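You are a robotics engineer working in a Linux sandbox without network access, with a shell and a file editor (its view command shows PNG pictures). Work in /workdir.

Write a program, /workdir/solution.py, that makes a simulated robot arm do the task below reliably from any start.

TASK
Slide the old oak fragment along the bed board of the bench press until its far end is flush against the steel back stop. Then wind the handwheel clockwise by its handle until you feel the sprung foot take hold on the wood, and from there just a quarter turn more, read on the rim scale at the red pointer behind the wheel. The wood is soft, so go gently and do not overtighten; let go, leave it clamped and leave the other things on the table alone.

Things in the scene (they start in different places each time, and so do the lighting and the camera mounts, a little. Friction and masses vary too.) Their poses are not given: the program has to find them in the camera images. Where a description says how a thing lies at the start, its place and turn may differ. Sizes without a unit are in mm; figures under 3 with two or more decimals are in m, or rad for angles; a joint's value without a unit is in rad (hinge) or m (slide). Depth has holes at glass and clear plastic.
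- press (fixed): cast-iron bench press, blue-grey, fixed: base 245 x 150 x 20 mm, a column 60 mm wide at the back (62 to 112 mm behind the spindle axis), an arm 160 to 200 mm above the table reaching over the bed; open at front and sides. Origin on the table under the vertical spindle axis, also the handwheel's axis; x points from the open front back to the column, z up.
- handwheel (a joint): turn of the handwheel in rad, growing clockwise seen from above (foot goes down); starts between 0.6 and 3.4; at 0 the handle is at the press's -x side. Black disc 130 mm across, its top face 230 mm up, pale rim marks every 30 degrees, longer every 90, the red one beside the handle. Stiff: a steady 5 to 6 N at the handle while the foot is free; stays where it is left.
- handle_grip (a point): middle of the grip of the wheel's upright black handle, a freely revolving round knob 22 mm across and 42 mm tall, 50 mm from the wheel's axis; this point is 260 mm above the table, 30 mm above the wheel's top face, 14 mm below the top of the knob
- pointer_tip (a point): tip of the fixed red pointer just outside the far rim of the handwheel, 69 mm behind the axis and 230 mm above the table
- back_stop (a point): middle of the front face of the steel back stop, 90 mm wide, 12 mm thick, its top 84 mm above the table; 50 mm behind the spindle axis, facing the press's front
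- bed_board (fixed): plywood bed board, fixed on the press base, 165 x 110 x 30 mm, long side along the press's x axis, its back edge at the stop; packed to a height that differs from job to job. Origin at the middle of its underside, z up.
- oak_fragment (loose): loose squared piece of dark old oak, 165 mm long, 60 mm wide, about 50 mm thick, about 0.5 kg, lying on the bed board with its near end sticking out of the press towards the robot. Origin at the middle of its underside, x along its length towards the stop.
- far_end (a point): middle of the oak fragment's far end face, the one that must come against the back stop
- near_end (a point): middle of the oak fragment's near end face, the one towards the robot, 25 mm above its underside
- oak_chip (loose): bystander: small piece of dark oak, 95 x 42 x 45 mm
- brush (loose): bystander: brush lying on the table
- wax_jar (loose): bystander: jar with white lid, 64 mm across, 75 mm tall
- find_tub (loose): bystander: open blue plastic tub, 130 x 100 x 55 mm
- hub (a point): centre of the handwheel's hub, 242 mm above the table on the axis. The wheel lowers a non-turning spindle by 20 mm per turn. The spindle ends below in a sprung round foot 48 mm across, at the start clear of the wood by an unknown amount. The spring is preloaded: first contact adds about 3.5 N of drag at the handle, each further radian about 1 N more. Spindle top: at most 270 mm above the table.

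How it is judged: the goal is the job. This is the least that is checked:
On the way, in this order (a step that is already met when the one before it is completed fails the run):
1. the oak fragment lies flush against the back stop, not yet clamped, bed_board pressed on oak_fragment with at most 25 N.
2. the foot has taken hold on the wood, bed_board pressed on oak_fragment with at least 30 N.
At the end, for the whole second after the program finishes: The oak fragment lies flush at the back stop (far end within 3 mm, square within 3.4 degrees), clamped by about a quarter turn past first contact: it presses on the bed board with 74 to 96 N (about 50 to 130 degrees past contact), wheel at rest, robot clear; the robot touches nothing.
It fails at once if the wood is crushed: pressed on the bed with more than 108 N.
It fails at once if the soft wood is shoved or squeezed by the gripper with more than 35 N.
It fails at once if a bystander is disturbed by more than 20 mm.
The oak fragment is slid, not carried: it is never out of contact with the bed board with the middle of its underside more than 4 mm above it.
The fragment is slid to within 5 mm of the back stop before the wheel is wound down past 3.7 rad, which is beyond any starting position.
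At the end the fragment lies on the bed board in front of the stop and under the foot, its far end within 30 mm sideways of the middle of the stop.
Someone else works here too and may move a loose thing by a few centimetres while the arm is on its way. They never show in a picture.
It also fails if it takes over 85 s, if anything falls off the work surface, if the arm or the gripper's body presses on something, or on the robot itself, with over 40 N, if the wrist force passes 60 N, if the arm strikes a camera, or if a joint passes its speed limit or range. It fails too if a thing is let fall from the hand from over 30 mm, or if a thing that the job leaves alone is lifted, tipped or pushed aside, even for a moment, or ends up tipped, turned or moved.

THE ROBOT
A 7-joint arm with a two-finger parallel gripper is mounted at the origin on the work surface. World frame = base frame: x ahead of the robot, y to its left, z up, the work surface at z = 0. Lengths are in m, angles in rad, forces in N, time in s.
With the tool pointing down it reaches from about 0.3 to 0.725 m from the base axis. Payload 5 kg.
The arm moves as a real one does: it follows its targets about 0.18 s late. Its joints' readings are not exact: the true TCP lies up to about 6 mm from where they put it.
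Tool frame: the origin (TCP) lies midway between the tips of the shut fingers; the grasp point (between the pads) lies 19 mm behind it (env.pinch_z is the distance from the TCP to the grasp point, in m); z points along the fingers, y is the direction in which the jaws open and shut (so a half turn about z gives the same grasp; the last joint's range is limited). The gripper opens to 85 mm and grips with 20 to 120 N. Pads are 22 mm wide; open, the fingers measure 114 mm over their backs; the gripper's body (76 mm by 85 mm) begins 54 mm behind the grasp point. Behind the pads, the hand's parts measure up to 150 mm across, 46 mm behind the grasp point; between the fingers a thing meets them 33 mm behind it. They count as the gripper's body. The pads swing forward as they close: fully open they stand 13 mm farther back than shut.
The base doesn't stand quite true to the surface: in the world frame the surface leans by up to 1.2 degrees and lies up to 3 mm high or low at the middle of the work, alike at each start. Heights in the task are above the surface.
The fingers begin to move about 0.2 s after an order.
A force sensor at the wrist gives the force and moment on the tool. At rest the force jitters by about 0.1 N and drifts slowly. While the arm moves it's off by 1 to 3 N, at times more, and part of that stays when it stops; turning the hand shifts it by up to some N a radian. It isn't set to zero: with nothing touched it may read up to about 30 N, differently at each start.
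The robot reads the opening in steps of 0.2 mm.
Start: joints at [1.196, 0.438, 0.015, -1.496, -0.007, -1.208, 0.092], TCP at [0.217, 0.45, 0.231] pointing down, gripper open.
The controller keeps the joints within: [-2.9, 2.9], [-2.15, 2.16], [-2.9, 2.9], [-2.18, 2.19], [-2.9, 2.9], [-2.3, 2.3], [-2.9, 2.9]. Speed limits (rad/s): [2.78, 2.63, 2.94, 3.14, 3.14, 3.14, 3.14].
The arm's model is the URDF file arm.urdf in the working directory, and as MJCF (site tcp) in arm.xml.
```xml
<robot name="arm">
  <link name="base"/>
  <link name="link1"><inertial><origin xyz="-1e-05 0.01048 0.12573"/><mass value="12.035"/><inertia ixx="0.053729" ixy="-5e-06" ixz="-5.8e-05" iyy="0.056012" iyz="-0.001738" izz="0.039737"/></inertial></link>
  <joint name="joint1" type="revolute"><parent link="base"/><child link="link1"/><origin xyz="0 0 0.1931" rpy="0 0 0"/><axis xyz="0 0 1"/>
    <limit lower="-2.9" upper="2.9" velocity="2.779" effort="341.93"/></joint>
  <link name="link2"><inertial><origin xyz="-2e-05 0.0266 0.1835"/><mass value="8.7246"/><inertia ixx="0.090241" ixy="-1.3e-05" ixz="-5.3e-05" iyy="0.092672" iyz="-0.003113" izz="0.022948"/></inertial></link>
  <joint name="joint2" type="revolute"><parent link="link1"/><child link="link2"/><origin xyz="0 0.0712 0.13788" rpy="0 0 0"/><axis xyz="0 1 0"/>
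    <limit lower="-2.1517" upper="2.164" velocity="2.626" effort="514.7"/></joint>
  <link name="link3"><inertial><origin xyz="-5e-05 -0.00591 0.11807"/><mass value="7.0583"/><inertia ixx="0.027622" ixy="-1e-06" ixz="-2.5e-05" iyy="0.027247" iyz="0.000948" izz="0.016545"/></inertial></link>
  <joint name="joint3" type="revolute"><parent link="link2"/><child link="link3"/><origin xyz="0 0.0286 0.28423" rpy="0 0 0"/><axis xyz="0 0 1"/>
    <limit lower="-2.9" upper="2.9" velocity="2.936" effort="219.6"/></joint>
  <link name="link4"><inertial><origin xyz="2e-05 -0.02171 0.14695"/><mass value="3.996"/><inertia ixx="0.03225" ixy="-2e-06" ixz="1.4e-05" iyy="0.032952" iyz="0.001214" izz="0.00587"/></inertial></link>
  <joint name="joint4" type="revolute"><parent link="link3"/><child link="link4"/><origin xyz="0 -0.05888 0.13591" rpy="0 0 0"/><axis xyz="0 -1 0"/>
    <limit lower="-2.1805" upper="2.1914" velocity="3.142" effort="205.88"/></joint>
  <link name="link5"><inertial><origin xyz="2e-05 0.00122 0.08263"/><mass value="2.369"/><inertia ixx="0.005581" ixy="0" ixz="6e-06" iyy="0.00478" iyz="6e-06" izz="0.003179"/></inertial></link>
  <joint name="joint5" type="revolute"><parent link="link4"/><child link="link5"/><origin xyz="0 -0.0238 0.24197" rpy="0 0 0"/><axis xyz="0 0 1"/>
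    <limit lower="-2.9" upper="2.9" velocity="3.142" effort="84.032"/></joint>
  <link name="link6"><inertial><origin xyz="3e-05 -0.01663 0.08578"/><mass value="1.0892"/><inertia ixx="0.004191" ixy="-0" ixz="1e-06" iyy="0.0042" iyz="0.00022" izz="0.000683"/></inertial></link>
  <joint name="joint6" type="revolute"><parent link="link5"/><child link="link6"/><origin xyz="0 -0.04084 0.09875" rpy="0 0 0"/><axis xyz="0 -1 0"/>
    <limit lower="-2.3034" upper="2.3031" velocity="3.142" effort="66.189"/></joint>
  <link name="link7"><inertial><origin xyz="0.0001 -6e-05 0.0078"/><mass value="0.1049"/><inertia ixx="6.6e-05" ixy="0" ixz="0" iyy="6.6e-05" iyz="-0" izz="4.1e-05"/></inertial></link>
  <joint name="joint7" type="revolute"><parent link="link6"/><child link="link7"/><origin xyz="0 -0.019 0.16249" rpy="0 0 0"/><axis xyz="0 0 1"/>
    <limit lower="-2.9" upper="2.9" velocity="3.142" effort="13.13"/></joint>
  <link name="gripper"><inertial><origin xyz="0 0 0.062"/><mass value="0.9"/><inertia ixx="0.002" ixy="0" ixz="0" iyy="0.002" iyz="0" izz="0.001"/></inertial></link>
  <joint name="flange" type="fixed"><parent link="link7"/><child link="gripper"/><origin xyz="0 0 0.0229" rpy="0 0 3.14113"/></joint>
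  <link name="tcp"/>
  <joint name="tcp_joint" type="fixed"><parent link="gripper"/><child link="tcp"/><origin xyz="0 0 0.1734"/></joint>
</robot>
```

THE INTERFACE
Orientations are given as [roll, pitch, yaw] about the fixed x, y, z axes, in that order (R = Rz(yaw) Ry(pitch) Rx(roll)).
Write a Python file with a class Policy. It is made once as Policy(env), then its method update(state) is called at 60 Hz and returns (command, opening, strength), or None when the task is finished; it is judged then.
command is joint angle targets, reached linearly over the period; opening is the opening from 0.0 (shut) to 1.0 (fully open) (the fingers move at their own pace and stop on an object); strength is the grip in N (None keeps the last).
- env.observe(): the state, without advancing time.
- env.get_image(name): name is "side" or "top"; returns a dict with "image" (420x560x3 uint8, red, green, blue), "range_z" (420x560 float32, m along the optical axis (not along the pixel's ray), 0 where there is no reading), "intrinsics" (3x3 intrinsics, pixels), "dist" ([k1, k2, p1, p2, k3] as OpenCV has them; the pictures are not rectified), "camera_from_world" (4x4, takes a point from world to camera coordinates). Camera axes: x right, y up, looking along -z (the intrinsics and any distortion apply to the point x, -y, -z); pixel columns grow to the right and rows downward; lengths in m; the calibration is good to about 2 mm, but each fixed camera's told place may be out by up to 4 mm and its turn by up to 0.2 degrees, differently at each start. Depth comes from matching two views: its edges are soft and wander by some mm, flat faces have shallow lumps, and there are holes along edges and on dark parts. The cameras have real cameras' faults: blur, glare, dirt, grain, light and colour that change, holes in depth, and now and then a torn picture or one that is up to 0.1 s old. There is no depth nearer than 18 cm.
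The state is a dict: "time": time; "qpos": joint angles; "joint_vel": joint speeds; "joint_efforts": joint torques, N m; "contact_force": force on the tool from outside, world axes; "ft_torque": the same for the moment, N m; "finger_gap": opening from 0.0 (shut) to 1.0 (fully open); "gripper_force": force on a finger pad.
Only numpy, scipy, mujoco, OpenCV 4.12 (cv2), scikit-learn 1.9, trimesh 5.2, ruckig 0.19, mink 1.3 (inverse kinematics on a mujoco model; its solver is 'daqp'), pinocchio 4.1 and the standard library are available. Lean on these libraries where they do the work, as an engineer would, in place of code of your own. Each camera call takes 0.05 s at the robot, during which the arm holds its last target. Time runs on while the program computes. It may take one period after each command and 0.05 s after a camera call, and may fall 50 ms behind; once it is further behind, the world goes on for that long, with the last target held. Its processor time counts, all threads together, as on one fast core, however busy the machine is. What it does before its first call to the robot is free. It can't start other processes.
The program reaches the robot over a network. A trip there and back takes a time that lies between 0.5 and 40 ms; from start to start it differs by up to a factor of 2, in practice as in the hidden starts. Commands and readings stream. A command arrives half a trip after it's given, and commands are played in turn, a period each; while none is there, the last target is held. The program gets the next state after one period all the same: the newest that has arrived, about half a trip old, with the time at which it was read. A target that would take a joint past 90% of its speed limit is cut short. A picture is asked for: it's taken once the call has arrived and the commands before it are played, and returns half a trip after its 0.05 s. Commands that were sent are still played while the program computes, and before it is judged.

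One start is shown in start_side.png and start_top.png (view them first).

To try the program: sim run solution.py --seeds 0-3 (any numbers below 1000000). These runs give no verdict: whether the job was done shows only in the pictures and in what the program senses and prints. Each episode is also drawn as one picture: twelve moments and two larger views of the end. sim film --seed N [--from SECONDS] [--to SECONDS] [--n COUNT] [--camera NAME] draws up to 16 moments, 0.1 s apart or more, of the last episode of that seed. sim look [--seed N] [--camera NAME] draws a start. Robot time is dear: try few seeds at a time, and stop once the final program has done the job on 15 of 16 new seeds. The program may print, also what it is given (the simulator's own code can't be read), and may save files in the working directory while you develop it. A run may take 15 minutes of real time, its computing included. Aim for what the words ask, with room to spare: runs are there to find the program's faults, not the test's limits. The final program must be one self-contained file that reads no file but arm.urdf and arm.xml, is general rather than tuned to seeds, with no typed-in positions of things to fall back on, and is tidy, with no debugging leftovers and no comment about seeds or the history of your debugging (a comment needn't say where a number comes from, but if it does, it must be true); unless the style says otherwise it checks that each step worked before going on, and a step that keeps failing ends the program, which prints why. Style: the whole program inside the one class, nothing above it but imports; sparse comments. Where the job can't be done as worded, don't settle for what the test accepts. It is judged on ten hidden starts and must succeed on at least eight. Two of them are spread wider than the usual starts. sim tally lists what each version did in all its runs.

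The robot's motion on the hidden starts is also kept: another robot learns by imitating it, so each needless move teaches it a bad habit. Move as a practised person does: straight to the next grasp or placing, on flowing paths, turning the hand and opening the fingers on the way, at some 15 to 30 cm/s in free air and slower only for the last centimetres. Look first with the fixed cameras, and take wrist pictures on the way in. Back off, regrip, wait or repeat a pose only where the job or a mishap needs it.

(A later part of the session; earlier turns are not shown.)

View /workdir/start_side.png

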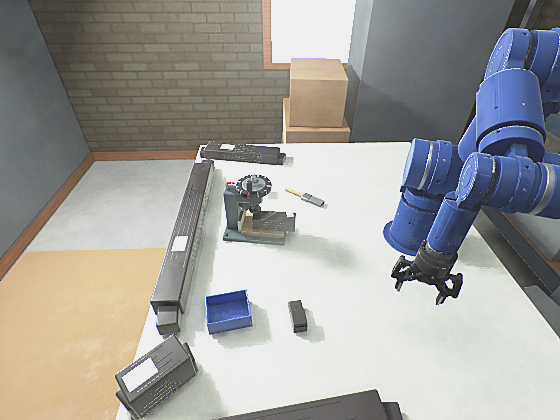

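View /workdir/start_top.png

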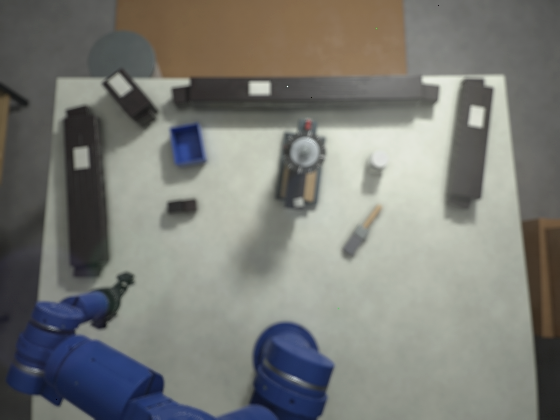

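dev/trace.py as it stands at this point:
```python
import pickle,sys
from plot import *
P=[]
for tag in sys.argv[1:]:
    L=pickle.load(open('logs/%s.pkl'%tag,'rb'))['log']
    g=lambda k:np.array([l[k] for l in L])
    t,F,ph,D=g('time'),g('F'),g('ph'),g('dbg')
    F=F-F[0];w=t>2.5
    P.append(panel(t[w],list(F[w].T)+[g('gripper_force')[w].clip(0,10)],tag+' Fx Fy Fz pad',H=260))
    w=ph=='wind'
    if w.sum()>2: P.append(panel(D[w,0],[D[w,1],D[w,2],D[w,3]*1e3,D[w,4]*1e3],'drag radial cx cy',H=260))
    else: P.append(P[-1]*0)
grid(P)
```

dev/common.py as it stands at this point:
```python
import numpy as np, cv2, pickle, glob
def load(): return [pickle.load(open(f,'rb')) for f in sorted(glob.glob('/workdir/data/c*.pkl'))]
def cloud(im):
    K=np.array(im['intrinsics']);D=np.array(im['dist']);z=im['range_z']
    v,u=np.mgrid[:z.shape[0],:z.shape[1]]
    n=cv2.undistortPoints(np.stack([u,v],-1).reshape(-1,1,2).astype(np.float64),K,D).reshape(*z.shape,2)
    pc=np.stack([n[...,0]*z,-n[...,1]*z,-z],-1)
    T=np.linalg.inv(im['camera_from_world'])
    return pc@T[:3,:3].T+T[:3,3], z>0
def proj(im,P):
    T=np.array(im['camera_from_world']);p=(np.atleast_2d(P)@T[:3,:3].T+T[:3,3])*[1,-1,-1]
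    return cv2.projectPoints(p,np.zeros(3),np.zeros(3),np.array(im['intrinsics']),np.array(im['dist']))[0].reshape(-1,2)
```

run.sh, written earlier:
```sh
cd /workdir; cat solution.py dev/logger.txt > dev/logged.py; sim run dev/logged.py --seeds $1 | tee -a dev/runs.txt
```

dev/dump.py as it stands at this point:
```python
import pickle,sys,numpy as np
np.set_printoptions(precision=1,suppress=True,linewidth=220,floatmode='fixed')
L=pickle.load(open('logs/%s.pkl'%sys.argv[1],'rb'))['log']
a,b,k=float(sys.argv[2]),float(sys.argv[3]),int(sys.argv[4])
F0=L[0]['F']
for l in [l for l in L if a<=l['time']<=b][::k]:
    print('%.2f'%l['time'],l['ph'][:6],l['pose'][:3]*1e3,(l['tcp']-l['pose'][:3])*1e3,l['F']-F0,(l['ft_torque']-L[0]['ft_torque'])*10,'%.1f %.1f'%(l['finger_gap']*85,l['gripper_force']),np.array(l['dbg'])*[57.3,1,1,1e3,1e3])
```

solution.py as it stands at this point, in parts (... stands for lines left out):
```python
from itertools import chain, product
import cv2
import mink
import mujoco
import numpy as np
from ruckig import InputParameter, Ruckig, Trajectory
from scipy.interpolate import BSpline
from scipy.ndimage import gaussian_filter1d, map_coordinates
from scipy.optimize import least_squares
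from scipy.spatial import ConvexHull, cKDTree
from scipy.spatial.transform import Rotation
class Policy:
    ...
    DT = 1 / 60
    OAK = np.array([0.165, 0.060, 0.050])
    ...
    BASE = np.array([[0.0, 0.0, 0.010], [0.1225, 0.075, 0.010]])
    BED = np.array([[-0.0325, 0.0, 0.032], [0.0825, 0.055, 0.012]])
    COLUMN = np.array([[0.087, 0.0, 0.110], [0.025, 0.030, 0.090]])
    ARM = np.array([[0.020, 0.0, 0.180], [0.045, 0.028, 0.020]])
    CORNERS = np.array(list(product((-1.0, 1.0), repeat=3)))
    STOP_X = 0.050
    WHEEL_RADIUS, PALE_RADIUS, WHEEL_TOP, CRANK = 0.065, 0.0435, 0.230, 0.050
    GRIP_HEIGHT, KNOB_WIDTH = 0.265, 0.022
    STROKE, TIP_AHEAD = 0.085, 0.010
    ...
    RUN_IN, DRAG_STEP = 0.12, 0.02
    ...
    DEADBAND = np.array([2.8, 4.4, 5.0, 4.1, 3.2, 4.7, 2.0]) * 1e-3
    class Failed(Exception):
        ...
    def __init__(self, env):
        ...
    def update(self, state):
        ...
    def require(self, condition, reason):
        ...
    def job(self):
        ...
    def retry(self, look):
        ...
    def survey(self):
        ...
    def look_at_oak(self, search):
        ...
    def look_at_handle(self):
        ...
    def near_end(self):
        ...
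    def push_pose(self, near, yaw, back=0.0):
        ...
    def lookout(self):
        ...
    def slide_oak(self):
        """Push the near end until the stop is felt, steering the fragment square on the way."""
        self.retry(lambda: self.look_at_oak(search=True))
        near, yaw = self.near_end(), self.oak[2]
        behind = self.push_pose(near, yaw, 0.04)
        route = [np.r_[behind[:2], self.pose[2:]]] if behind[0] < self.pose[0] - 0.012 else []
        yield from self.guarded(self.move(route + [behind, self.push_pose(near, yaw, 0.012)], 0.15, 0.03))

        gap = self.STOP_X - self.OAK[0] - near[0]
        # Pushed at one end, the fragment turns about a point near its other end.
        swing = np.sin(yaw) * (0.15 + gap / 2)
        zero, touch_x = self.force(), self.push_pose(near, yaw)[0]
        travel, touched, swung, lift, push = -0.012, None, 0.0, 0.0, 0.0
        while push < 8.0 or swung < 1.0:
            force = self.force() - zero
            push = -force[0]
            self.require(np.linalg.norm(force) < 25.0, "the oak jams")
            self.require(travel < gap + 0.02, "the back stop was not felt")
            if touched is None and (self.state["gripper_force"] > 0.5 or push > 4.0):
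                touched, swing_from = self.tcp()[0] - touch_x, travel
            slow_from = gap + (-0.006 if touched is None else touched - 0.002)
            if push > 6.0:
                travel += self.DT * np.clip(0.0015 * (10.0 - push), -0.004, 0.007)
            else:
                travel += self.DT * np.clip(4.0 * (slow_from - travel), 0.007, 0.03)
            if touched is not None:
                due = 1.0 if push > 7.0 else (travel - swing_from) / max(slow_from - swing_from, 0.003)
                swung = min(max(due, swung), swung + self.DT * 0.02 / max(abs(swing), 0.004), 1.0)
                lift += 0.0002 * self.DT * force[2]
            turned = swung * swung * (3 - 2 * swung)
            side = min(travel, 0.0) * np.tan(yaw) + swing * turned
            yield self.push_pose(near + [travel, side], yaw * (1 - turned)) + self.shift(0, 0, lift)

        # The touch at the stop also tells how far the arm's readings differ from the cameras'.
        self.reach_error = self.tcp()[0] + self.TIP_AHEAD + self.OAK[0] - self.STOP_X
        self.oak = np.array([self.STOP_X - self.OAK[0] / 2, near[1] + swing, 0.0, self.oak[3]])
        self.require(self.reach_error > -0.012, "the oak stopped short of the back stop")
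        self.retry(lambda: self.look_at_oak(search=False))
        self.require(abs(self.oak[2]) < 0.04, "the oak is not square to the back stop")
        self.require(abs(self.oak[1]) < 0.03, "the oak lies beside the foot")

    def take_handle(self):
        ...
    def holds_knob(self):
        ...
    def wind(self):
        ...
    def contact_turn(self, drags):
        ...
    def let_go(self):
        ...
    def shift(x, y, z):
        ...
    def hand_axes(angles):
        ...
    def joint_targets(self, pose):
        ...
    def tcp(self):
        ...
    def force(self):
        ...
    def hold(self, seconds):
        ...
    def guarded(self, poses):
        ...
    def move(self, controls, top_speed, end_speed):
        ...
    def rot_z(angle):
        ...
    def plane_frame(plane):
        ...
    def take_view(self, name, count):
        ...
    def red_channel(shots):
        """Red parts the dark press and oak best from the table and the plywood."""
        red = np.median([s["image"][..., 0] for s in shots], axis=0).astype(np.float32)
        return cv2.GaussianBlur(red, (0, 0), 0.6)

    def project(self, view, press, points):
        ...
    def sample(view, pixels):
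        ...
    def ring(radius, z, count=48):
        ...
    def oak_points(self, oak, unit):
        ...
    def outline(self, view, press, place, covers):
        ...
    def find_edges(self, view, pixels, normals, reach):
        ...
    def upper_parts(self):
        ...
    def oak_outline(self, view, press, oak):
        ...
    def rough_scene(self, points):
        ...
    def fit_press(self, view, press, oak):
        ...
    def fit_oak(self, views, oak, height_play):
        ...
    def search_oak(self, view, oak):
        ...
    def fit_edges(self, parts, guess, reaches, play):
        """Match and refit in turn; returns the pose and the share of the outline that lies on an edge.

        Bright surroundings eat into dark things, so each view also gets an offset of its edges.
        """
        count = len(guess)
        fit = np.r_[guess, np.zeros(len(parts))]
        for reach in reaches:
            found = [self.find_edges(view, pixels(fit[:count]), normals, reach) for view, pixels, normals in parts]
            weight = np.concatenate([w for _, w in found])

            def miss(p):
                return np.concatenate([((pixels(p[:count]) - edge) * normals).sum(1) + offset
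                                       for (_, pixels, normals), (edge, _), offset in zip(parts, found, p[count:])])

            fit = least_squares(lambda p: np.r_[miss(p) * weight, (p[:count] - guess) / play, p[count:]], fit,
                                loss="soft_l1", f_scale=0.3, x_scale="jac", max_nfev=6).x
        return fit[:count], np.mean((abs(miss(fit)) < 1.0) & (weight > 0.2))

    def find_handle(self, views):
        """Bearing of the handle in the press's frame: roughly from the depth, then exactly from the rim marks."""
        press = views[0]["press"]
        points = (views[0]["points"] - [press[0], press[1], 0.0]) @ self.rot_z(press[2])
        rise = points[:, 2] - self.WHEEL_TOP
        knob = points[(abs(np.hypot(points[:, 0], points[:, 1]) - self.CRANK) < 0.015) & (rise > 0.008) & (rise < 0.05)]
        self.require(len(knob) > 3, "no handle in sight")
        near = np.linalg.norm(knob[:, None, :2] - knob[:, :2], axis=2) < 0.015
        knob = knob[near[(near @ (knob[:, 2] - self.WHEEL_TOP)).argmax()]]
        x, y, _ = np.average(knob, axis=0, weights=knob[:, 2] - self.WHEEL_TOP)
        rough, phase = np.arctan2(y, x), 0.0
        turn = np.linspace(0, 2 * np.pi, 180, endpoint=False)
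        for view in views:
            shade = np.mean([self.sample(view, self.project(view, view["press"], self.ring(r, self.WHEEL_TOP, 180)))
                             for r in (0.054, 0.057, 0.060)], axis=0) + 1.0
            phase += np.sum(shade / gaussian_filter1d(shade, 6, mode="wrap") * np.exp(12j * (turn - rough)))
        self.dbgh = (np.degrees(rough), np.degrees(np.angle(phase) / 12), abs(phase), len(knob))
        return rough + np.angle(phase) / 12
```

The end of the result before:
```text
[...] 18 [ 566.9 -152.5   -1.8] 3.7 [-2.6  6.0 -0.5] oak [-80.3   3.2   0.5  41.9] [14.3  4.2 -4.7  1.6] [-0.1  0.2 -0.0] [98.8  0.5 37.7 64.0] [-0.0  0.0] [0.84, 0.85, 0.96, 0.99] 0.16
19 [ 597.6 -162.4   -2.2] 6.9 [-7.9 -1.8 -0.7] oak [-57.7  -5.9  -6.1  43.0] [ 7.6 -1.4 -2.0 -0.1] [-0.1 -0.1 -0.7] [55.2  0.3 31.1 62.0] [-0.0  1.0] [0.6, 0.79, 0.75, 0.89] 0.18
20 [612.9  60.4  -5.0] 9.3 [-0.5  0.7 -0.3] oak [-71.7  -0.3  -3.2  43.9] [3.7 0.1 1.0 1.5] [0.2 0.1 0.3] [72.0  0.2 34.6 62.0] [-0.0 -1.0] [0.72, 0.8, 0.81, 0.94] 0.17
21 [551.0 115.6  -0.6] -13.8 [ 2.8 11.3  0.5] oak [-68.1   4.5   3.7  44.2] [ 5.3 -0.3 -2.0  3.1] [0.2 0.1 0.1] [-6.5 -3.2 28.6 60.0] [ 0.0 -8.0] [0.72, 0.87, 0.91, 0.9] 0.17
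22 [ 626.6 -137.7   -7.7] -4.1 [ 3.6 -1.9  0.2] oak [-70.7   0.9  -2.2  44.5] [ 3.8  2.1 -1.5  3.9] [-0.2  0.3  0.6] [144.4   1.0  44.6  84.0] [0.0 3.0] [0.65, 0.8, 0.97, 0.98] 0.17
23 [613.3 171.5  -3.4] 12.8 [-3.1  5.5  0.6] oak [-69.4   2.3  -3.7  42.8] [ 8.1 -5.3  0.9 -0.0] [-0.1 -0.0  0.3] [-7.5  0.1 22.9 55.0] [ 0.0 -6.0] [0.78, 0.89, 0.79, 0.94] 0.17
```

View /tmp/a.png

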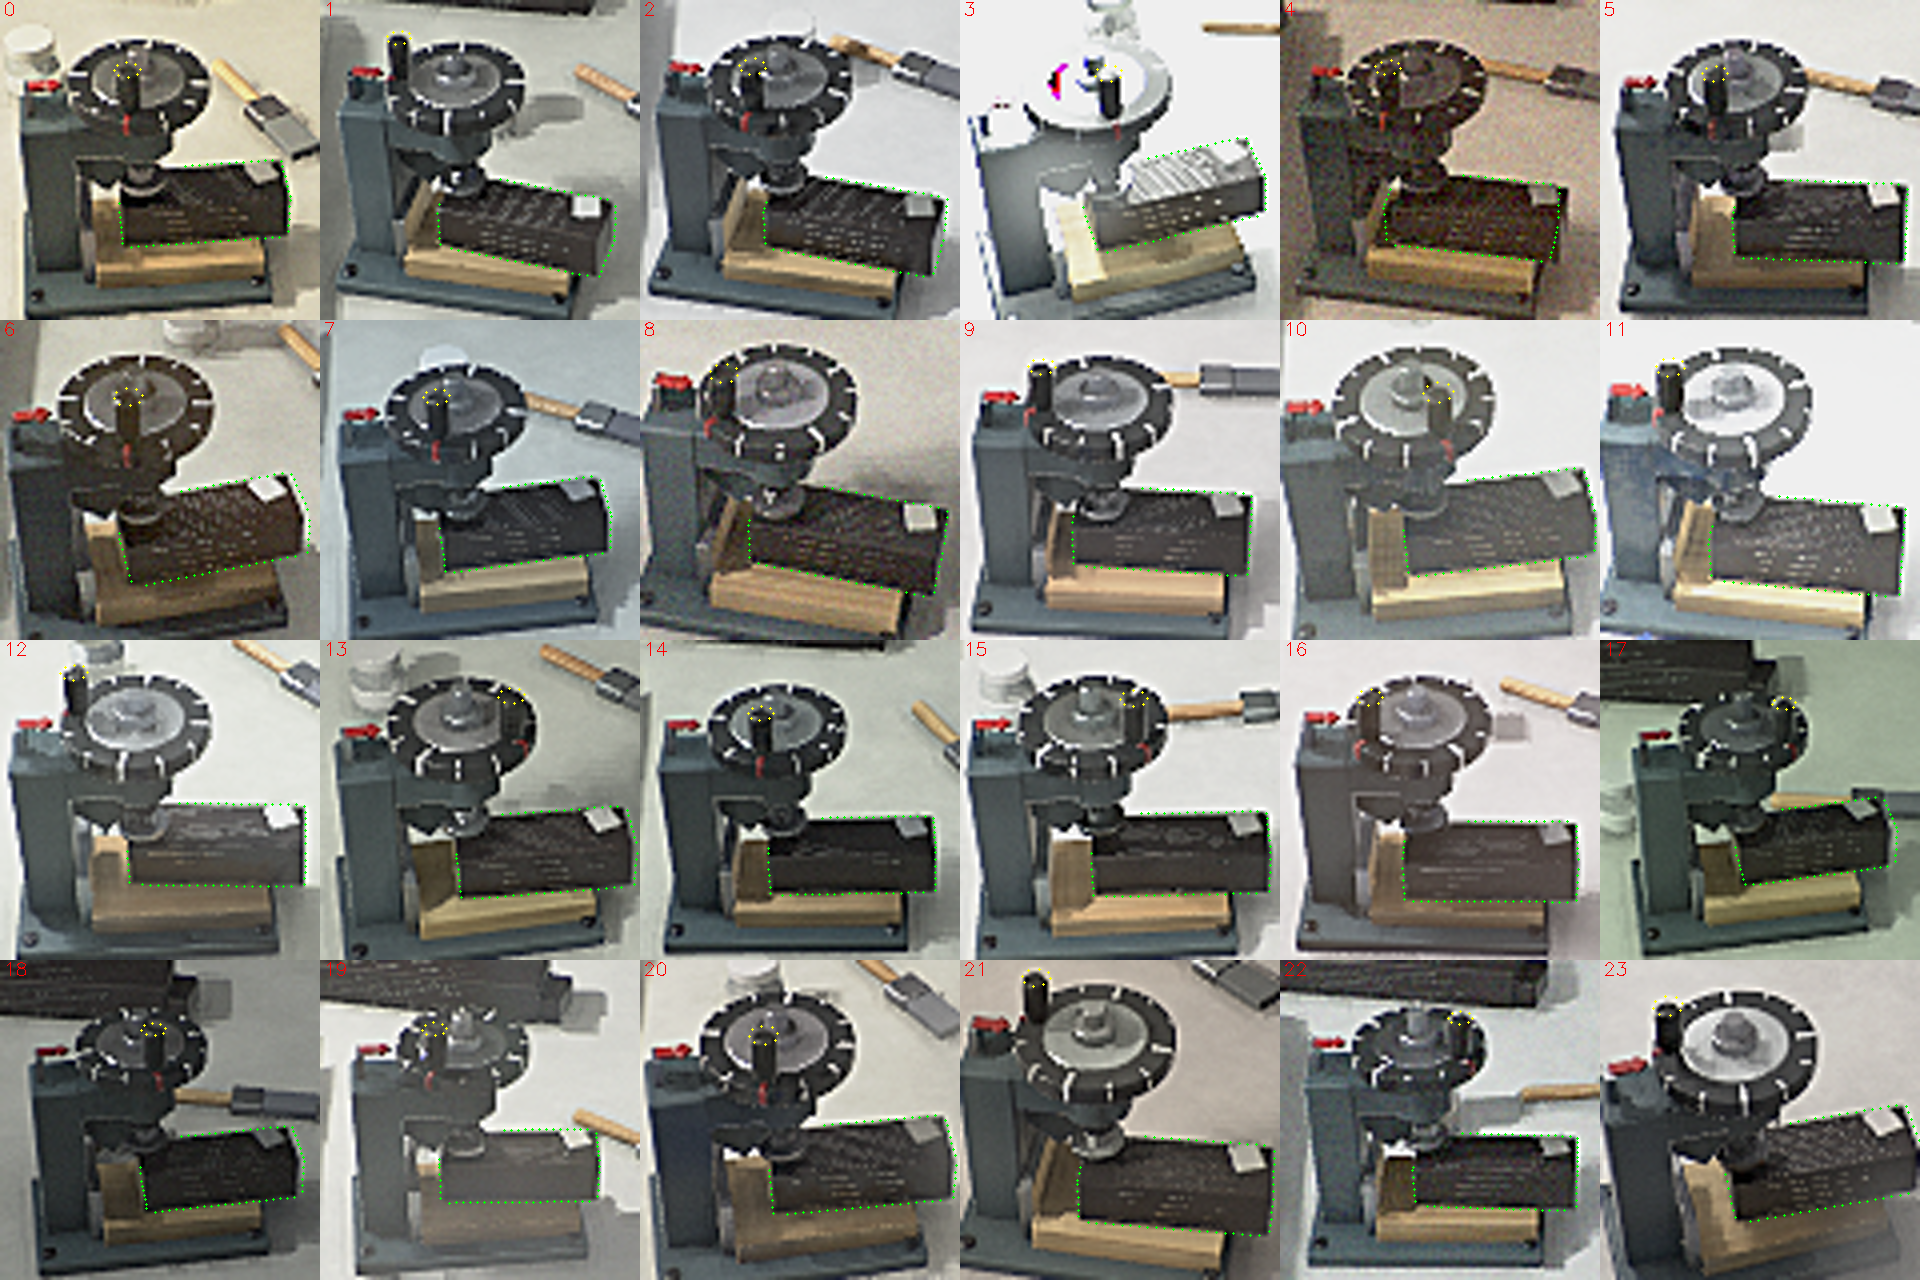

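```bash
cd /workdir; python - <<'E'
s=open('solution.py').read()
s=s.replace('''        self.dbgh = (np.degrees(rough), np.degrees(np.angle(phase) / 12), abs(phase), len(knob))\n''','')
s=s.replace('travel < gap + 0.02,','travel < gap + 0.03,')
s=s.replace('else touched - 0.002)','else np.clip(touched, -0.006, 0.006) - 0.002)')
open('solution.py','w').write(s)
l=open('dev/logger.txt').read()
l=l.replace("        if r is not None: s.log","""        v=g.gi_frame.f_locals if g is not None and g.gi_frame else {}
        if r is not None and g is not None and g.__name__=='wind' and 'force' in v:
            s.dbg=[v['turn'],v['force'][:2]@[-v['outward'][1],v['outward'][0]],v['force'][:2]@v['outward'],*(v['centre']-s.c0)];s.w=dict(v)
        if g is not None and g.__name__=='slide_oak' and 'touched' in v: s.sl=dict(v)
        if g is not None and g.__name__=='take_handle' and 'grasp' in v: s.c0=v['grasp'][:2]-.05*v['outward'];s.hy=v['angles'][2]
        if r is not None: s.log""")
l=l.replace("print('tag',tag)","""print('tag',tag,s.origin.round(3))
            try:
                print('push gap %.1f touched %.1f reach %.1f yaw0 %.1f -> yaw %.1f y %.1f'%(s.sl['gap']*1e3,s.sl['touched']*1e3,s.reach_error*1e3,s.sl['yaw']*57.3,s.oak[2]*57.3,s.oak[1]*1e3),'moved',((s.sl['near']-s.n0)*1e3).round(1))
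                d=np.array(s.w['drags']);k=int((s.w['goal']-np.pi/2-.12)/.02+.5);a=s.tcpend-s.w['centre']
                print('wind start %.2f contact %.2f free %.1f after %.1f last %.1f past %.0f deg; jaw err %.1f'%(np.pi-s.bearing,np.pi-s.bearing+s.w['goal']-np.pi/2,np.median(d[:k]),d[k+2:k+12].mean(),d[-10:].mean(),np.degrees((s.bearing-np.arctan2(a[1],a[0])-s.w['goal']+np.pi/2)%(2*np.pi)),1e3*(s.w['centre']-s.c0)@[-np.sin(s.hy),np.cos(s.hy)]))
            except Exception as e: print(repr(e))""")
l=l.replace("        g=s.steps.gi_yieldfrom\n","""        g=s.steps.gi_yieldfrom
        if not s.log and r is not None: s.n0=s.near_end()
        if r is not None and st['gripper_force']>15: s.tcpend=s.tcp()[:2]
""")
open('dev/logger.txt','w').write(l)
E
cat > dev/kin.py <<'E'
import sys;sys.path.insert(0,'/workdir')
from solution import *
class Env:
    pinch_z=.0187
    def observe(s): return dict(qpos=[1.196,.438,.015,-1.496,-.007,-1.208,.092],contact_force=np.zeros(3),gripper_force=30,finger_gap=.25)
for x,y,yaw,b in product((.51,.68),(-.2,0,.2),(-.35,.35),(1.55,1.6)):
    p=Policy(Env());p.axes=p.rot_z(yaw);p.origin=np.array([x,y,0]);p.oak=np.array([-.085,0,0,.04]);p.bearing=b;p.reach_error=.005
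    hand=p.axes.T@p.ik.data.site("tcp").xmat.reshape(3,3)*[1,-1,-1];p.pose=np.r_[p.tcp(),Rotation.from_matrix(hand).as_euler("xyz")*[1,-1,1]]
    def job():
        yield from p.move([p.lookout()+p.shift(0,.12,.09),p.lookout()],.3,.08)
        yield from p.move([p.push_pose(p.near_end(),0,.04),p.push_pose(p.near_end(),0,.012)],.15,.03)
        yield from p.move([p.push_pose(np.array([-.115,0]),0)],.03,0)
        yield from p.take_handle()
        c=p.pose-p.shift(.05*np.cos(b),.05*np.sin(b),0)
        for a in np.arange(0,b+2*np.pi,.018): yield c+p.shift(.05*np.cos(b-a),.05*np.sin(b-a),0)
        yield from p.let_go()
    p.steps=job();E=[];Q=[]
    while (r:=p.update(p.state)): E.append(np.linalg.norm(p.ik.data.site('tcp').xpos-p.origin-p.axes@p.pose[:3]));Q.append(r[0])
    Q=np.array(Q);print(x,y,yaw,b,'err %.1f'%(max(E)*1e3),'q4',Q[:,3].min().round(2),Q[:,3].max().round(2),'q7',abs(Q[:,6]).max().round(2),'v',(abs(np.diff(Q,axis=0)).max()*60).round(2))
E
python dev/kin.py; sh dev/run.sh 10-15 | grep -v drawn
```

```text
0.51 -0.2 -0.35 1.55 err 1.9 q4 -2.16 -1.23 q7 1.19 v 1.03
0.51 -0.2 -0.35 1.6 err 2.0 q4 -2.16 -1.35 q7 1.36 v 1.28
0.51 -0.2 0.35 1.55 err 25.3 q4 -2.16 -0.95 q7 1.85 v 1.3
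0.51 -0.2 0.35 1.6 err 25.3 q4 -2.16 -1.47 q7 1.22 v 1.65
0.51 0 -0.35 1.55 err 1.2 q4 -2.16 -1.48 q7 0.78 v 1.29
0.51 0 -0.35 1.6 err 1.2 q4 -2.16 -1.36 q7 1.76 v 1.01
0.51 0 0.35 1.55 err 0.0 q4 -2.16 -1.25 q7 1.55 v 0.92
0.51 0 0.35 1.6 err 0.1 q4 -2.16 -1.5 q7 1.03 v 1.64
0.51 0.2 -0.35 1.55 err 1.1 q4 -2.09 -1.45 q7 1.51 v 1.7
0.51 0.2 -0.35 1.6 err 1.1 q4 -2.09 -1.06 q7 2.02 v 1.7
0.51 0.2 0.35 1.55 err 2.4 q4 -2.16 -1.25 q7 1.14 v 1.06
0.51 0.2 0.35 1.6 err 2.5 q4 -2.16 -1.34 q7 1.41 v 1.23
0.68 -0.2 -0.35 1.55 err 0.0 q4 -1.9 -0.36 q7 0.97 v 1.12
0.68 -0.2 -0.35 1.6 err 0.1 q4 -1.9 -0.3 q7 1.26 v 1.35
0.68 -0.2 0.35 1.55 err 18.2 q4 -2.06 0.08 q7 1.61 v 2.19
0.68 -0.2 0.35 1.6 err 0.1 q4 -2.06 -0.77 q7 0.96 v 1.37
0.68 0 -0.35 1.55 err 0.0 q4 -1.93 -0.78 q7 0.83 v 1.15
0.68 0 -0.35 1.6 err 0.1 q4 -1.93 -0.36 q7 1.56 v 1.69
0.68 0 0.35 1.55 err 0.0 q4 -1.99 -0.24 q7 1.4 v 1.02
0.68 0 0.35 1.6 err 0.1 q4 -1.99 -0.85 q7 0.85 v 1.36
0.68 0.2 -0.35 1.55 err 0.1 q4 -1.66 -0.73 q7 1.18 v 1.2
0.68 0.2 -0.35 1.6 err 18.1 q4 -1.66 0.69 q7 1.65 v 2.19
0.68 0.2 0.35 1.55 err 0.0 q4 -1.89 -0.19 q7 1.1 v 1.16
0.68 0.2 0.35 1.6 err 0.1 q4 -1.89 -0.46 q7 1.14 v 1.17
seed 10: ran (17.42 s, 0.06 s of it while the program computed)
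  peaks (forces smoothed over 0.04 s; joint_speed as a share of its limit): {'wrist_N': 23.08, 'joint_speed': 0.26}
  printed:
    tag 173224 [ 0.617 -0.053 -0.004]
    push gap 33.9 touched 6.3 reach 6.6 yaw0 -1.3 -> yaw -0.9 y 6.4 moved [0.  0.1]
    wind start 2.21 contact 5.63 free 7.1 after 11.1 last 11.9 past 86 deg; jaw err 1.0
seed 11: ran (18.35 s, 0.07 s of it while the program computed)
  peaks (forces smoothed over 0.04 s; joint_speed as a share of its limit): {'wrist_N': 22.58, 'joint_speed': 0.25}
  printed:
    tag 927480 [ 0.593 -0.084 -0.006]
    push gap 22.2 touched 4.4 reach 6.0 yaw0 0.2 -> yaw -0.9 y 0.2 moved [-0.1  0.3]
    wind start 2.45 contact 7.01 free 6.9 after 10.7 last 12.0 past 89 deg; jaw err 3.7
seed 12: ran (17.88 s, 0.06 s of it while the program computed)
  peaks (forces smoothed over 0.04 s; joint_speed as a share of its limit): {'wrist_N': 26.7, 'joint_speed': 0.24}
  printed:
    tag 406941 [ 0.641  0.063 -0.004]
    push gap 24.1 touched 3.6 reach 4.7 yaw0 0.1 -> yaw -1.4 y 6.3 moved [-0.2  0.4]
    wind start 0.91 contact 5.71 free 6.8 after 11.4 last 12.0 past 87 deg; jaw err 1.6
seed 13: ran (18.22 s, 0.06 s of it while the program computed)
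  peaks (forces smoothed over 0.04 s; joint_speed as a share of its limit): {'wrist_N': 30.1, 'joint_speed': 0.25}
  printed:
    tag 7458 [ 0.601 -0.036 -0.001]
    push gap 25.5 touched 6.5 reach 5.5 yaw0 3.7 -> yaw 2.2 y 13.4 moved [1.9 1.3]
    wind start 0.83 contact 5.79 free 7.0 after 11.1 last 12.3 past 87 deg; jaw err 2.1
seed 14: ran (16.77 s)
  peaks (forces smoothed over 0.04 s; joint_speed as a share of its limit): {'wrist_N': 22.44, 'joint_speed': 0.27}
  printed:
    tag 913144 [ 0.591  0.012 -0.006]
    push gap 34.4 touched 5.2 reach 3.8 yaw0 -4.5 -> yaw -1.3 y -4.4 moved [-0.1 -0.2]
    wind start 2.41 contact 5.51 free 6.8 after 10.9 last 12.7 past 88 deg; jaw err -0.3
seed 15: ran (17.02 s, 0.05 s of it while the program computed)
  peaks (forces smoothed over 0.04 s; joint_speed as a share of its limit): {'wrist_N': 20.69, 'joint_speed': 0.25}
  printed:
    tag 736356 [0.574 0.026 0.002]
    push gap 32.7 touched 6.7 reach 6.9 yaw0 4.9 -> yaw 0.2 y 19.8 moved [ 0.1 -0.2]
    wind start 2.16 contact 5.60 free 6.8 after 10.8 last 12.4 past 86 deg; jaw err 0.6
6 run
```

```bash
cd /workdir; T="173224 927480 406941 7458 913144 736356"; python dev/trace.py $T; cp /tmp/a.png /tmp/b.png; OMP_NUM_THREADS=1 python dev/ev2.py $T
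```

View /tmp/a.png

View /tmp/b.png

```text
173224 top start L -1.3(-0.5) R 6.1(0.0) yaw top-side 0.1
   fit -1.3 bottom -1.8(-1.5) far top -1.3(2.3) bed 0.0(0.5) base 0.0(-1.5)
   fit -0.9 bottom -0.9(-1.5) far top -0.9(1.5) bed 0.0(0.5) base 0.0(-1.5)
927480 top start L -1.1(-1.5) R 11.5(-3.0) yaw top-side -1.2
   fit 0.3 bottom 0.3(-2.0) far top 0.3(3.0) bed 1.3(-2.0) base 0.0(-2.0)
   fit -1.4 bottom -1.0(-2.3) far top -2.7(3.0) bed 1.1(-2.0) base 0.0(-2.5)
406941 top start L -0.2(0.0) R 7.7(1.5) yaw top-side 0.1
   fit 0.2 bottom -0.2(-1.0) far top 2.1(2.5) bed -0.4(0.5) base 0.3(-1.5)
   fit -0.8 bottom -0.8(-2.0) far top -4.3(3.0) bed -0.8(0.5) base 0.4(-1.5)
7458 top start L 4.4(-2.0) R 6.7(0.5) yaw top-side -0.3
   fit 4.4 bottom 2.1(6.0) far top 3.0(-5.5) bed 0.0(1.0) base 0.3(-1.5)
   fit 4.5 bottom 2.7(3.5) far top 2.0(-1.5) bed 0.0(1.0) base 0.5(-1.5)
913144 top start L -4.7(-1.3) R -6.6(0.0) yaw top-side 0.1
   fit -4.6 bottom -4.9(-1.5) far top -2.6(2.0) bed 0.0(0.3) base 0.6(-1.0)
   fit -1.4 bottom -2.3(-1.5) far top -1.4(2.5) bed 0.0(0.0) base 0.9(-1.0)
736356 top start L 1.2(-0.5) R 9.7(2.0) yaw top-side 0.6
   fit 5.0 bottom 3.1(-1.5) far top 5.0(1.3) bed 0.0(-0.8) base 1.0(-2.3)
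   fit 0.4 bottom 0.4(2.3) far top -0.5(-1.5) bed 0.5(-0.8) base 1.0(-2.5)
```

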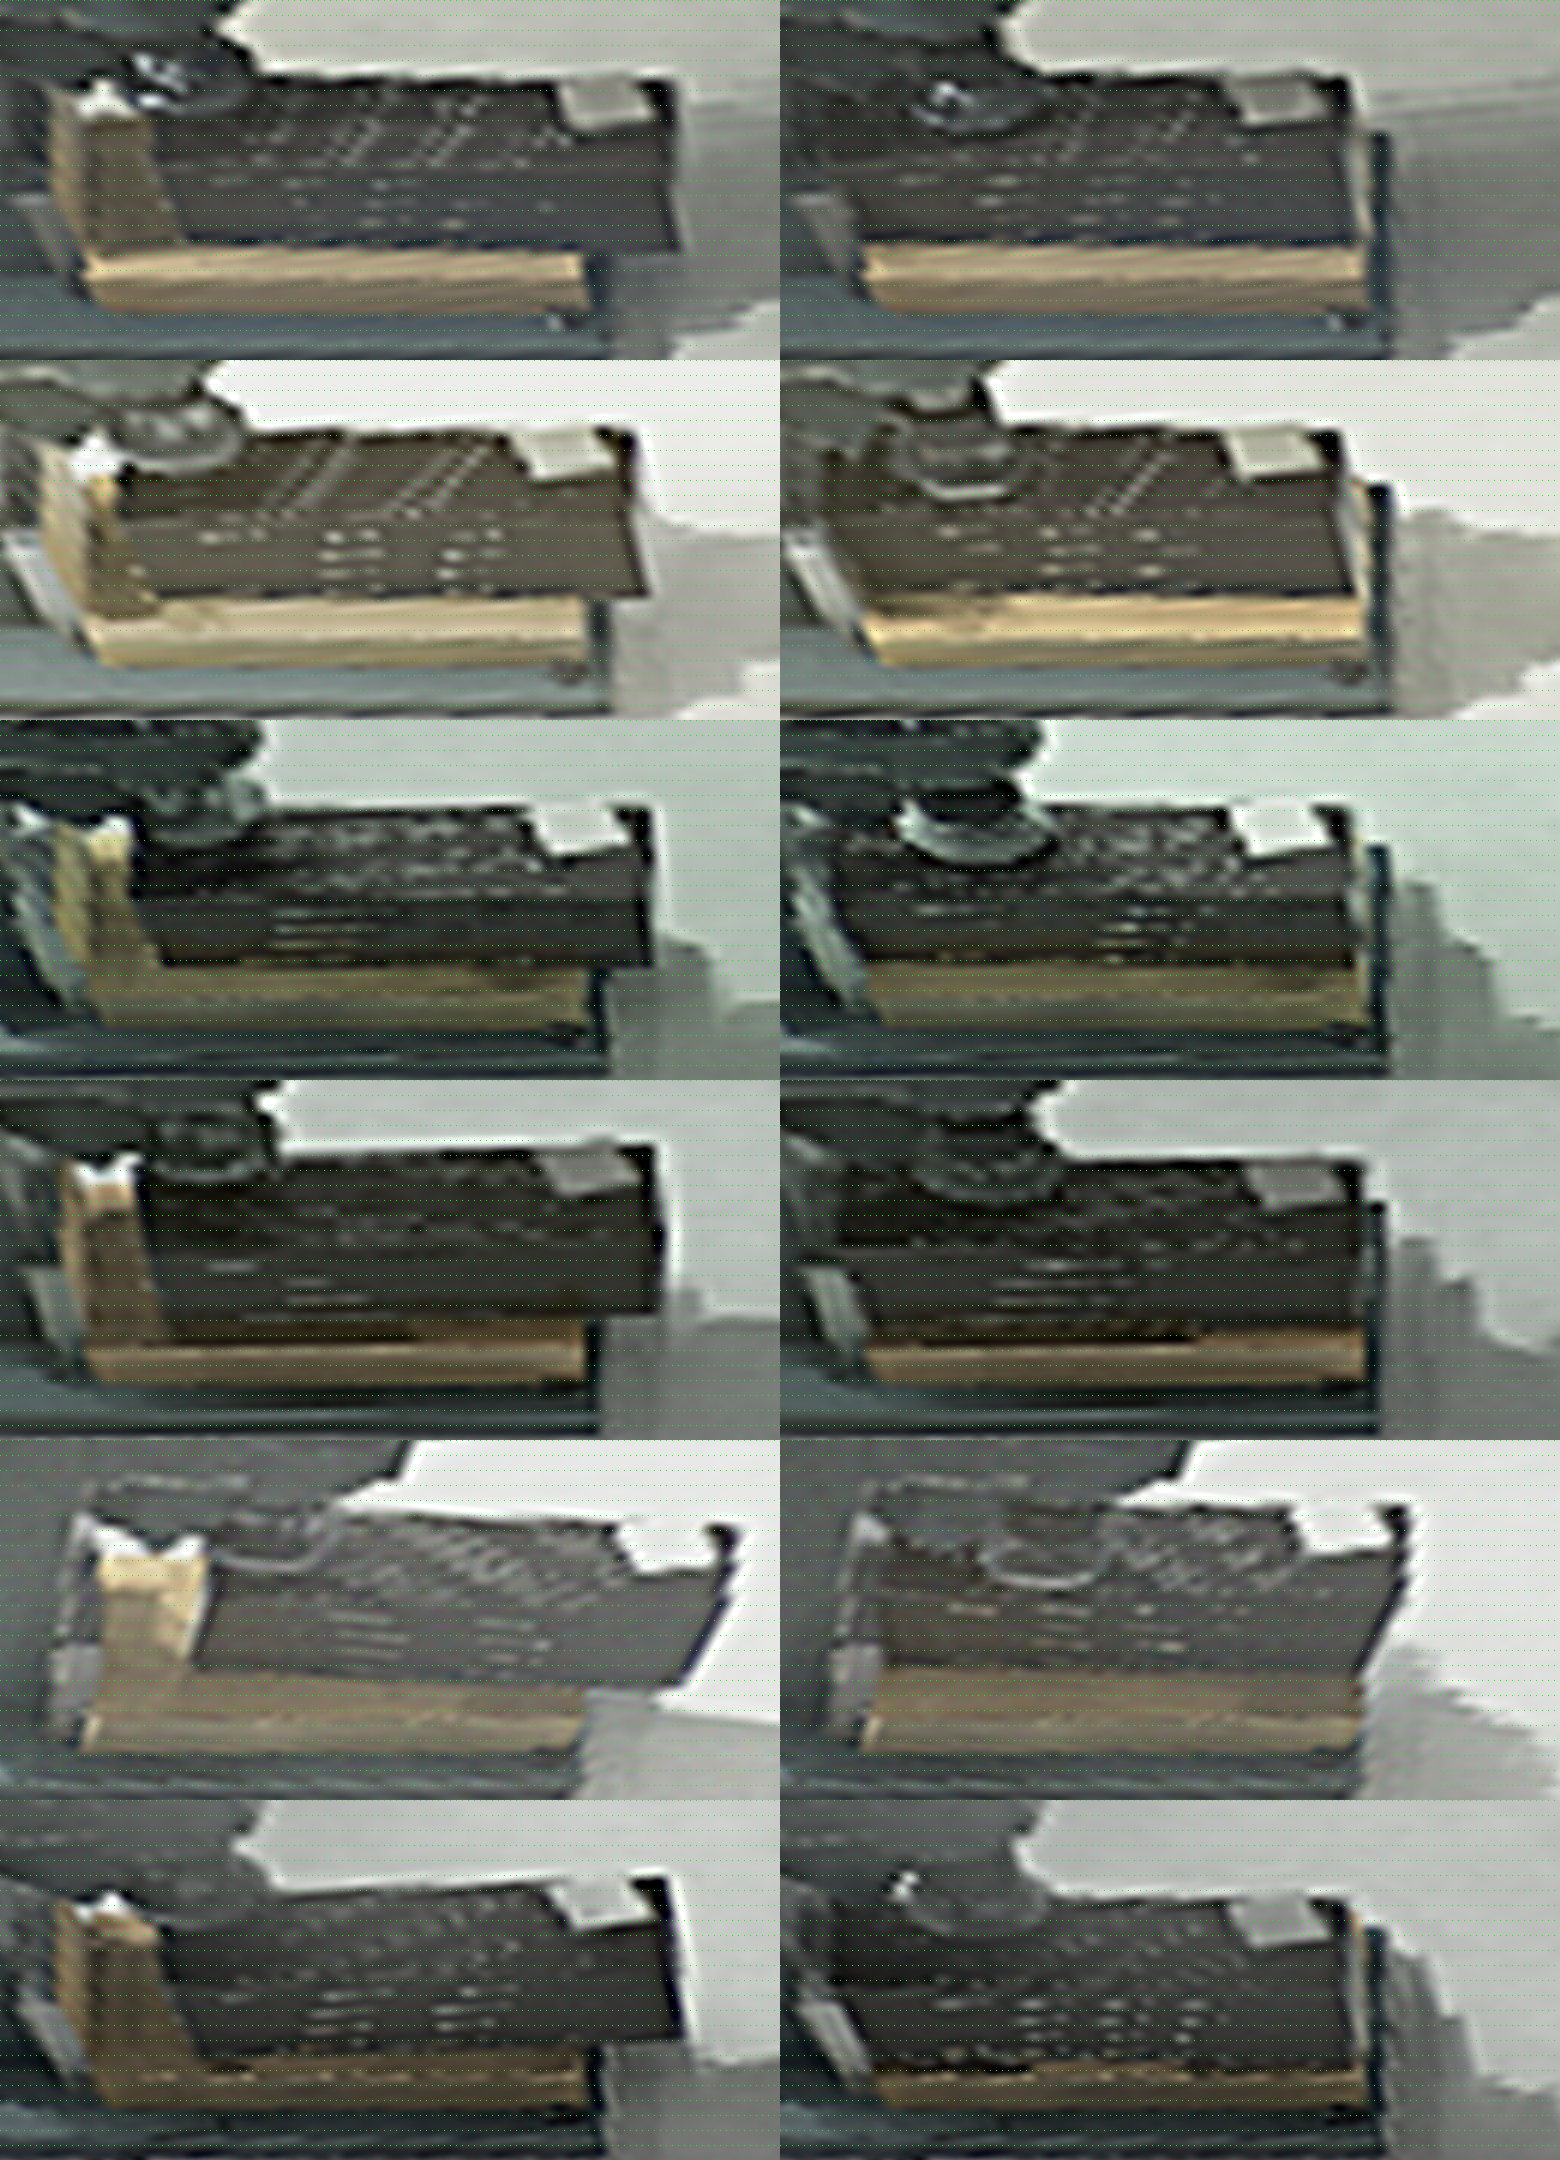

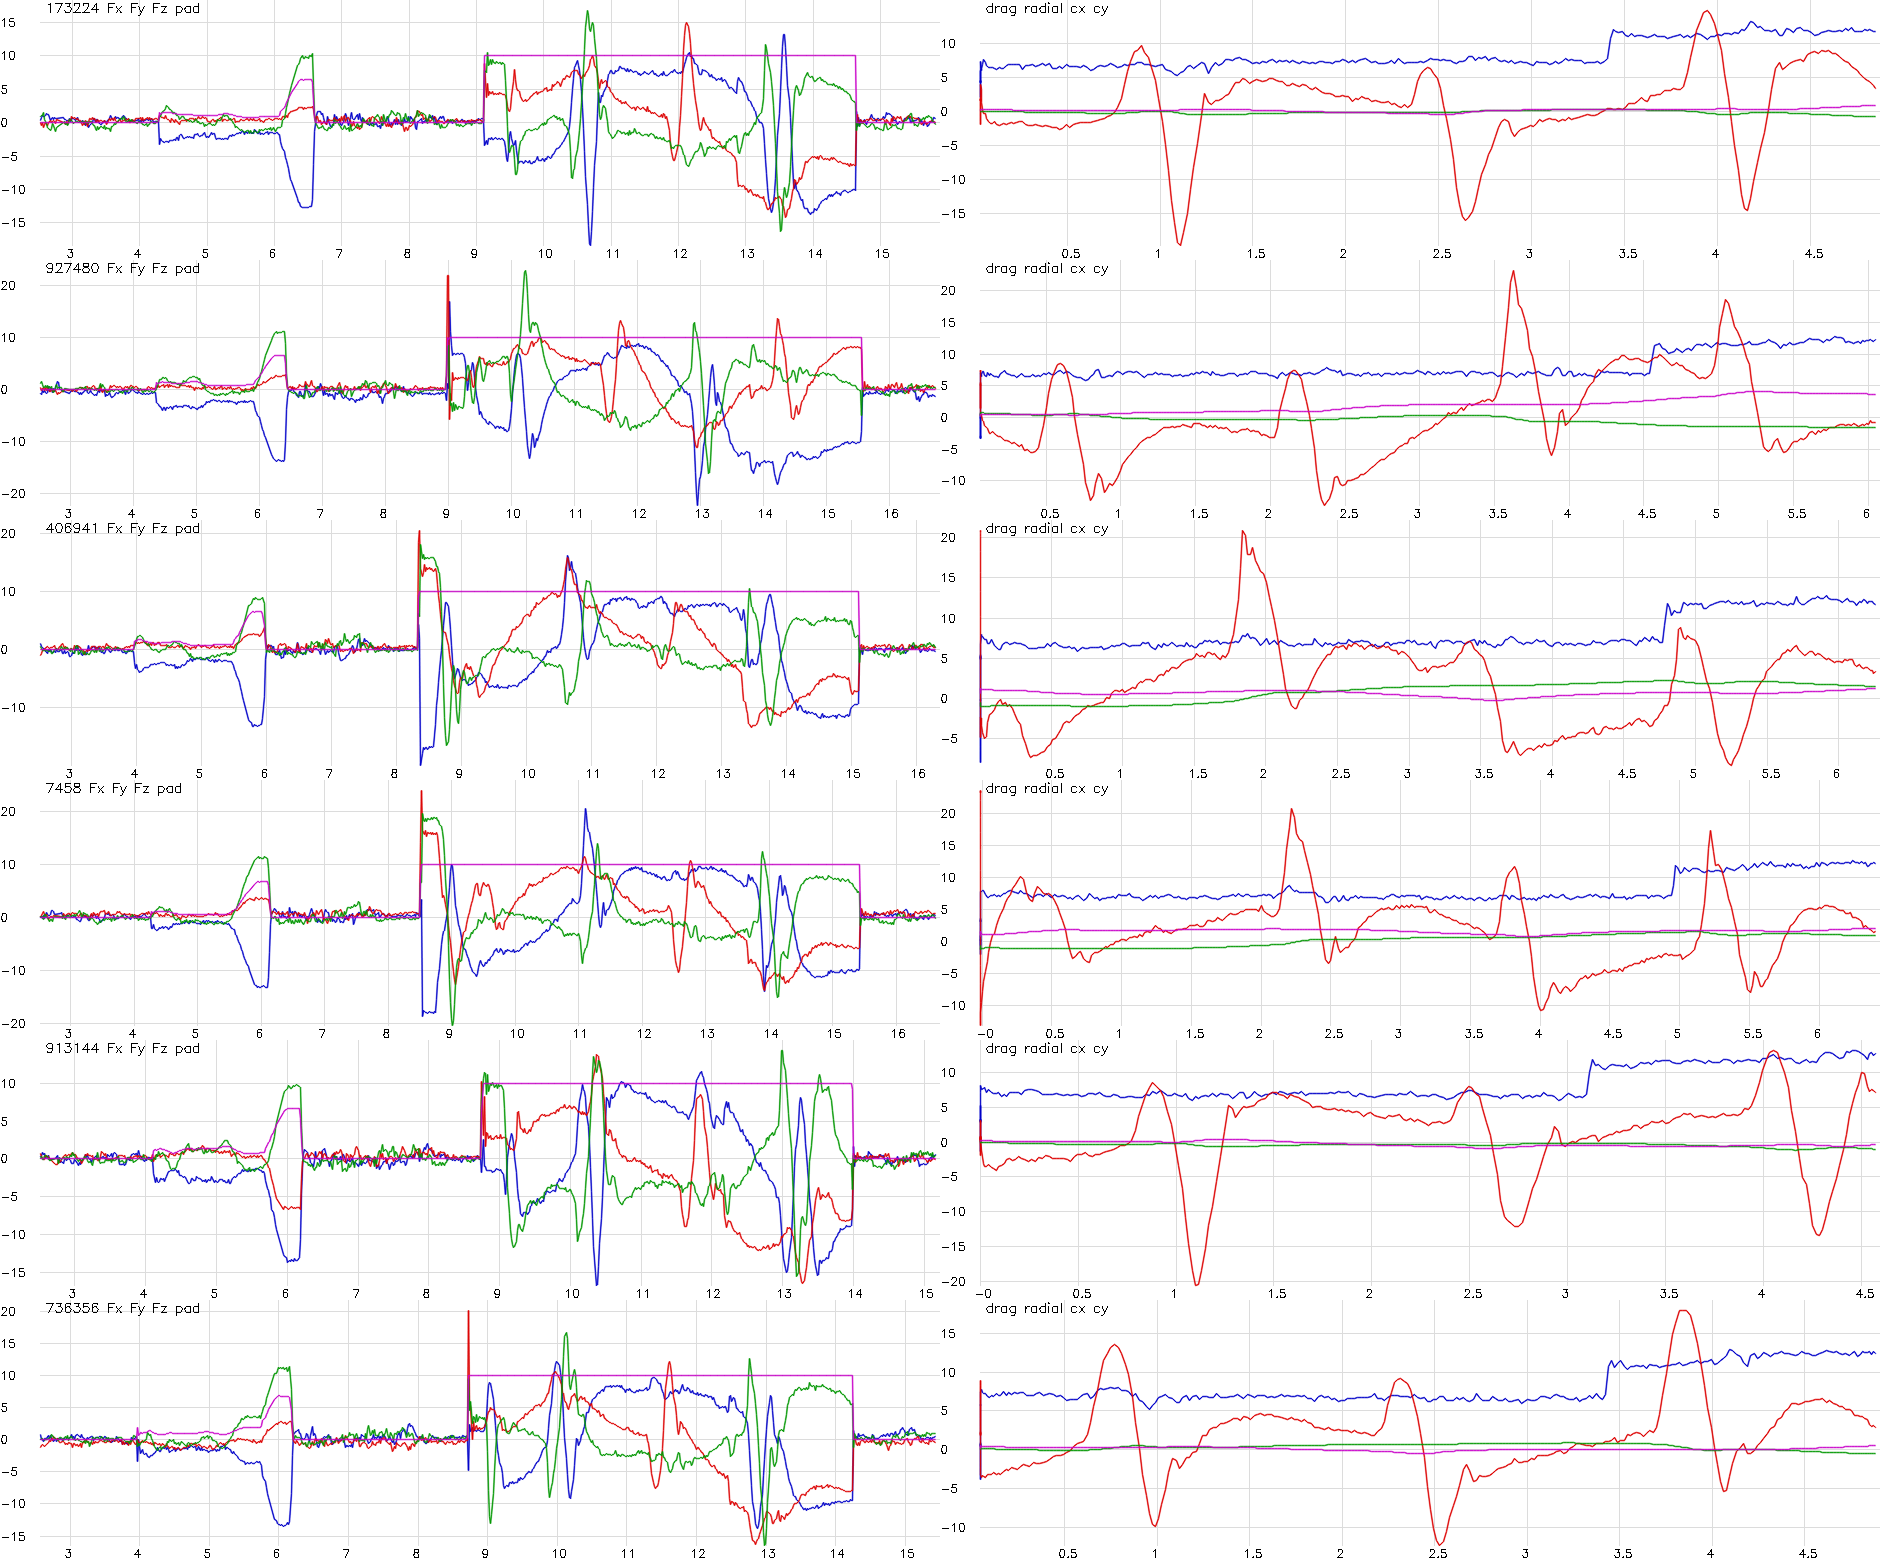

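```bash
cd /workdir; cat > dev/ev3.py <<'E'
from common import *
import sys,time
src=open('solution.py').read()
def variant(k):
    s=src
    if 'p' in k: s=s.replace("/ play, p[count:]]","/ play, (p[count:] + [0.45 * (v['name'] == 'side') for v, _, _ in parts]) * 10]").replace('','')
    if 'c' in k: s=s.replace('loss="soft_l1"','loss="cauchy"')
    if 'q' in k: s=s.replace("/ play, p[count:]]","/ play, np.repeat(p[count:] + [0.45 * (v['name'] == 'side') for v, _, _ in parts], 60)]")
    if 'l' in k: s=s.replace("return cv2.GaussianBlur(red, (0, 0), 0.6)","return 70*np.log(cv2.GaussianBlur(red, (0, 0), 0.6)/10+1)")
    if 'n' in k: s=s.replace("return cv2.GaussianBlur(red, (0, 0), 0.6)","return red")
    g={};exec(s,g);return g['Policy']
class Env:
    pinch_z=.0187
    def __init__(s,d): s.q=[x[2] for x in d['shots']];s.d=d
    def observe(s): return s.d['log'][0]
    def get_image(s,n): return s.q.pop(0)
D=[pickle.load(open('logs/%s.pkl'%t,'rb')) for t in sys.argv[1:]]
for k in('','q','qc','ql','qlc','qn'):
    P=variant(k);out=[]
    for d in D:
        p=P(Env(d));p.survey();o=p.oak.copy();r=[o[2]]
        p.look_at_oak(True);r.append(p.oak[2]);o=p.oak
        y=p.near_end()[1]+np.sin(o[2])*.165
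        for im,se in((d['shots'][-1][2],False),(d['end'][0][1],False),(d['end'][1][1],True)):
            p.oak=np.array([-.0325,y,0,o[3]]);p.env.q=[im];p.look_at_oak(se);r.append(p.oak[2])
        out.append(' '.join('%4.1f'%x for x in np.degrees(r)))
    print('%3s'%k,' | '.join(out))
E
OMP_NUM_THREADS=1 python dev/ev3.py 7458 736356 913144 173224 927480 406941;OMP_NUM_THREADS=1 python dev/ev3.py 378621 491862 221262
```

```text
     4.4  3.7  2.2  4.2  4.4 |  4.7  4.9  0.2  0.3  0.2 | -4.7 -4.5 -1.3 -1.4 -1.4 | -1.3 -1.3 -1.0 -1.0 -1.0 |  0.2  0.2 -0.9 -1.4 -1.3 |  0.3  0.1 -1.4 -0.9 -0.9
  q  8.7  9.3  3.7  5.5  5.7 |  5.1  5.2  2.4  3.0  2.7 | -4.7 -4.7 -1.3 -0.5 -1.2 | -1.0 -1.1 -0.6 -0.5 -0.5 |  0.6  0.4 -0.8 -1.1 -0.8 |  0.9  0.3 -1.0 -0.8 -0.8
    -5.1 -5.3 -0.4 -0.8 -0.8 |  1.3  1.4 -1.1 -1.0 -0.8 | -3.4 -3.6 -1.2 -1.2 -1.2
  q -5.1 -5.1 -0.4 -0.6 -0.3 |  1.3  1.4 -0.9 -1.0 -0.9 | -3.2 -3.3 -0.9 -1.0 -1.2
 qc -5.1 -5.3 -0.7 -0.7 -0.8 |  1.3  1.4 -0.9 -1.1 -0.7 | -3.4 -3.3 -1.1 -0.7 -0.9
 ql -5.4 -5.5 -0.5 -0.1 -0.1 |  1.1  1.5 -1.0 -0.9 -0.9 | -3.2 -3.8 -1.1 -0.9 -1.2
qlc -5.6 -5.1 -0.8 -1.1 -0.9 |  1.8  1.4 -0.8 -0.8 -0.7 | -3.7 -3.9 -1.2 -1.0 -1.3
 qn -5.0 -4.9  0.3 -0.1  0.5 |  1.3  1.3 -1.0 -0.9 -0.9 | -3.0 -3.1 -1.0 -0.8 -0.9
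Traceback (most recent call last):
  File "/workdir/dev/ev3.py", line 22, in <module>
    p.look_at_oak(True);r.append(p.oak[2]);o=p.oak
    ~~~~~~~~~~~~~^^^^^^
  File "<string>", line 134, in look_at_oak
  File "<string>", line 71, in require
Policy.Failed: the oak does not match the side picture
```

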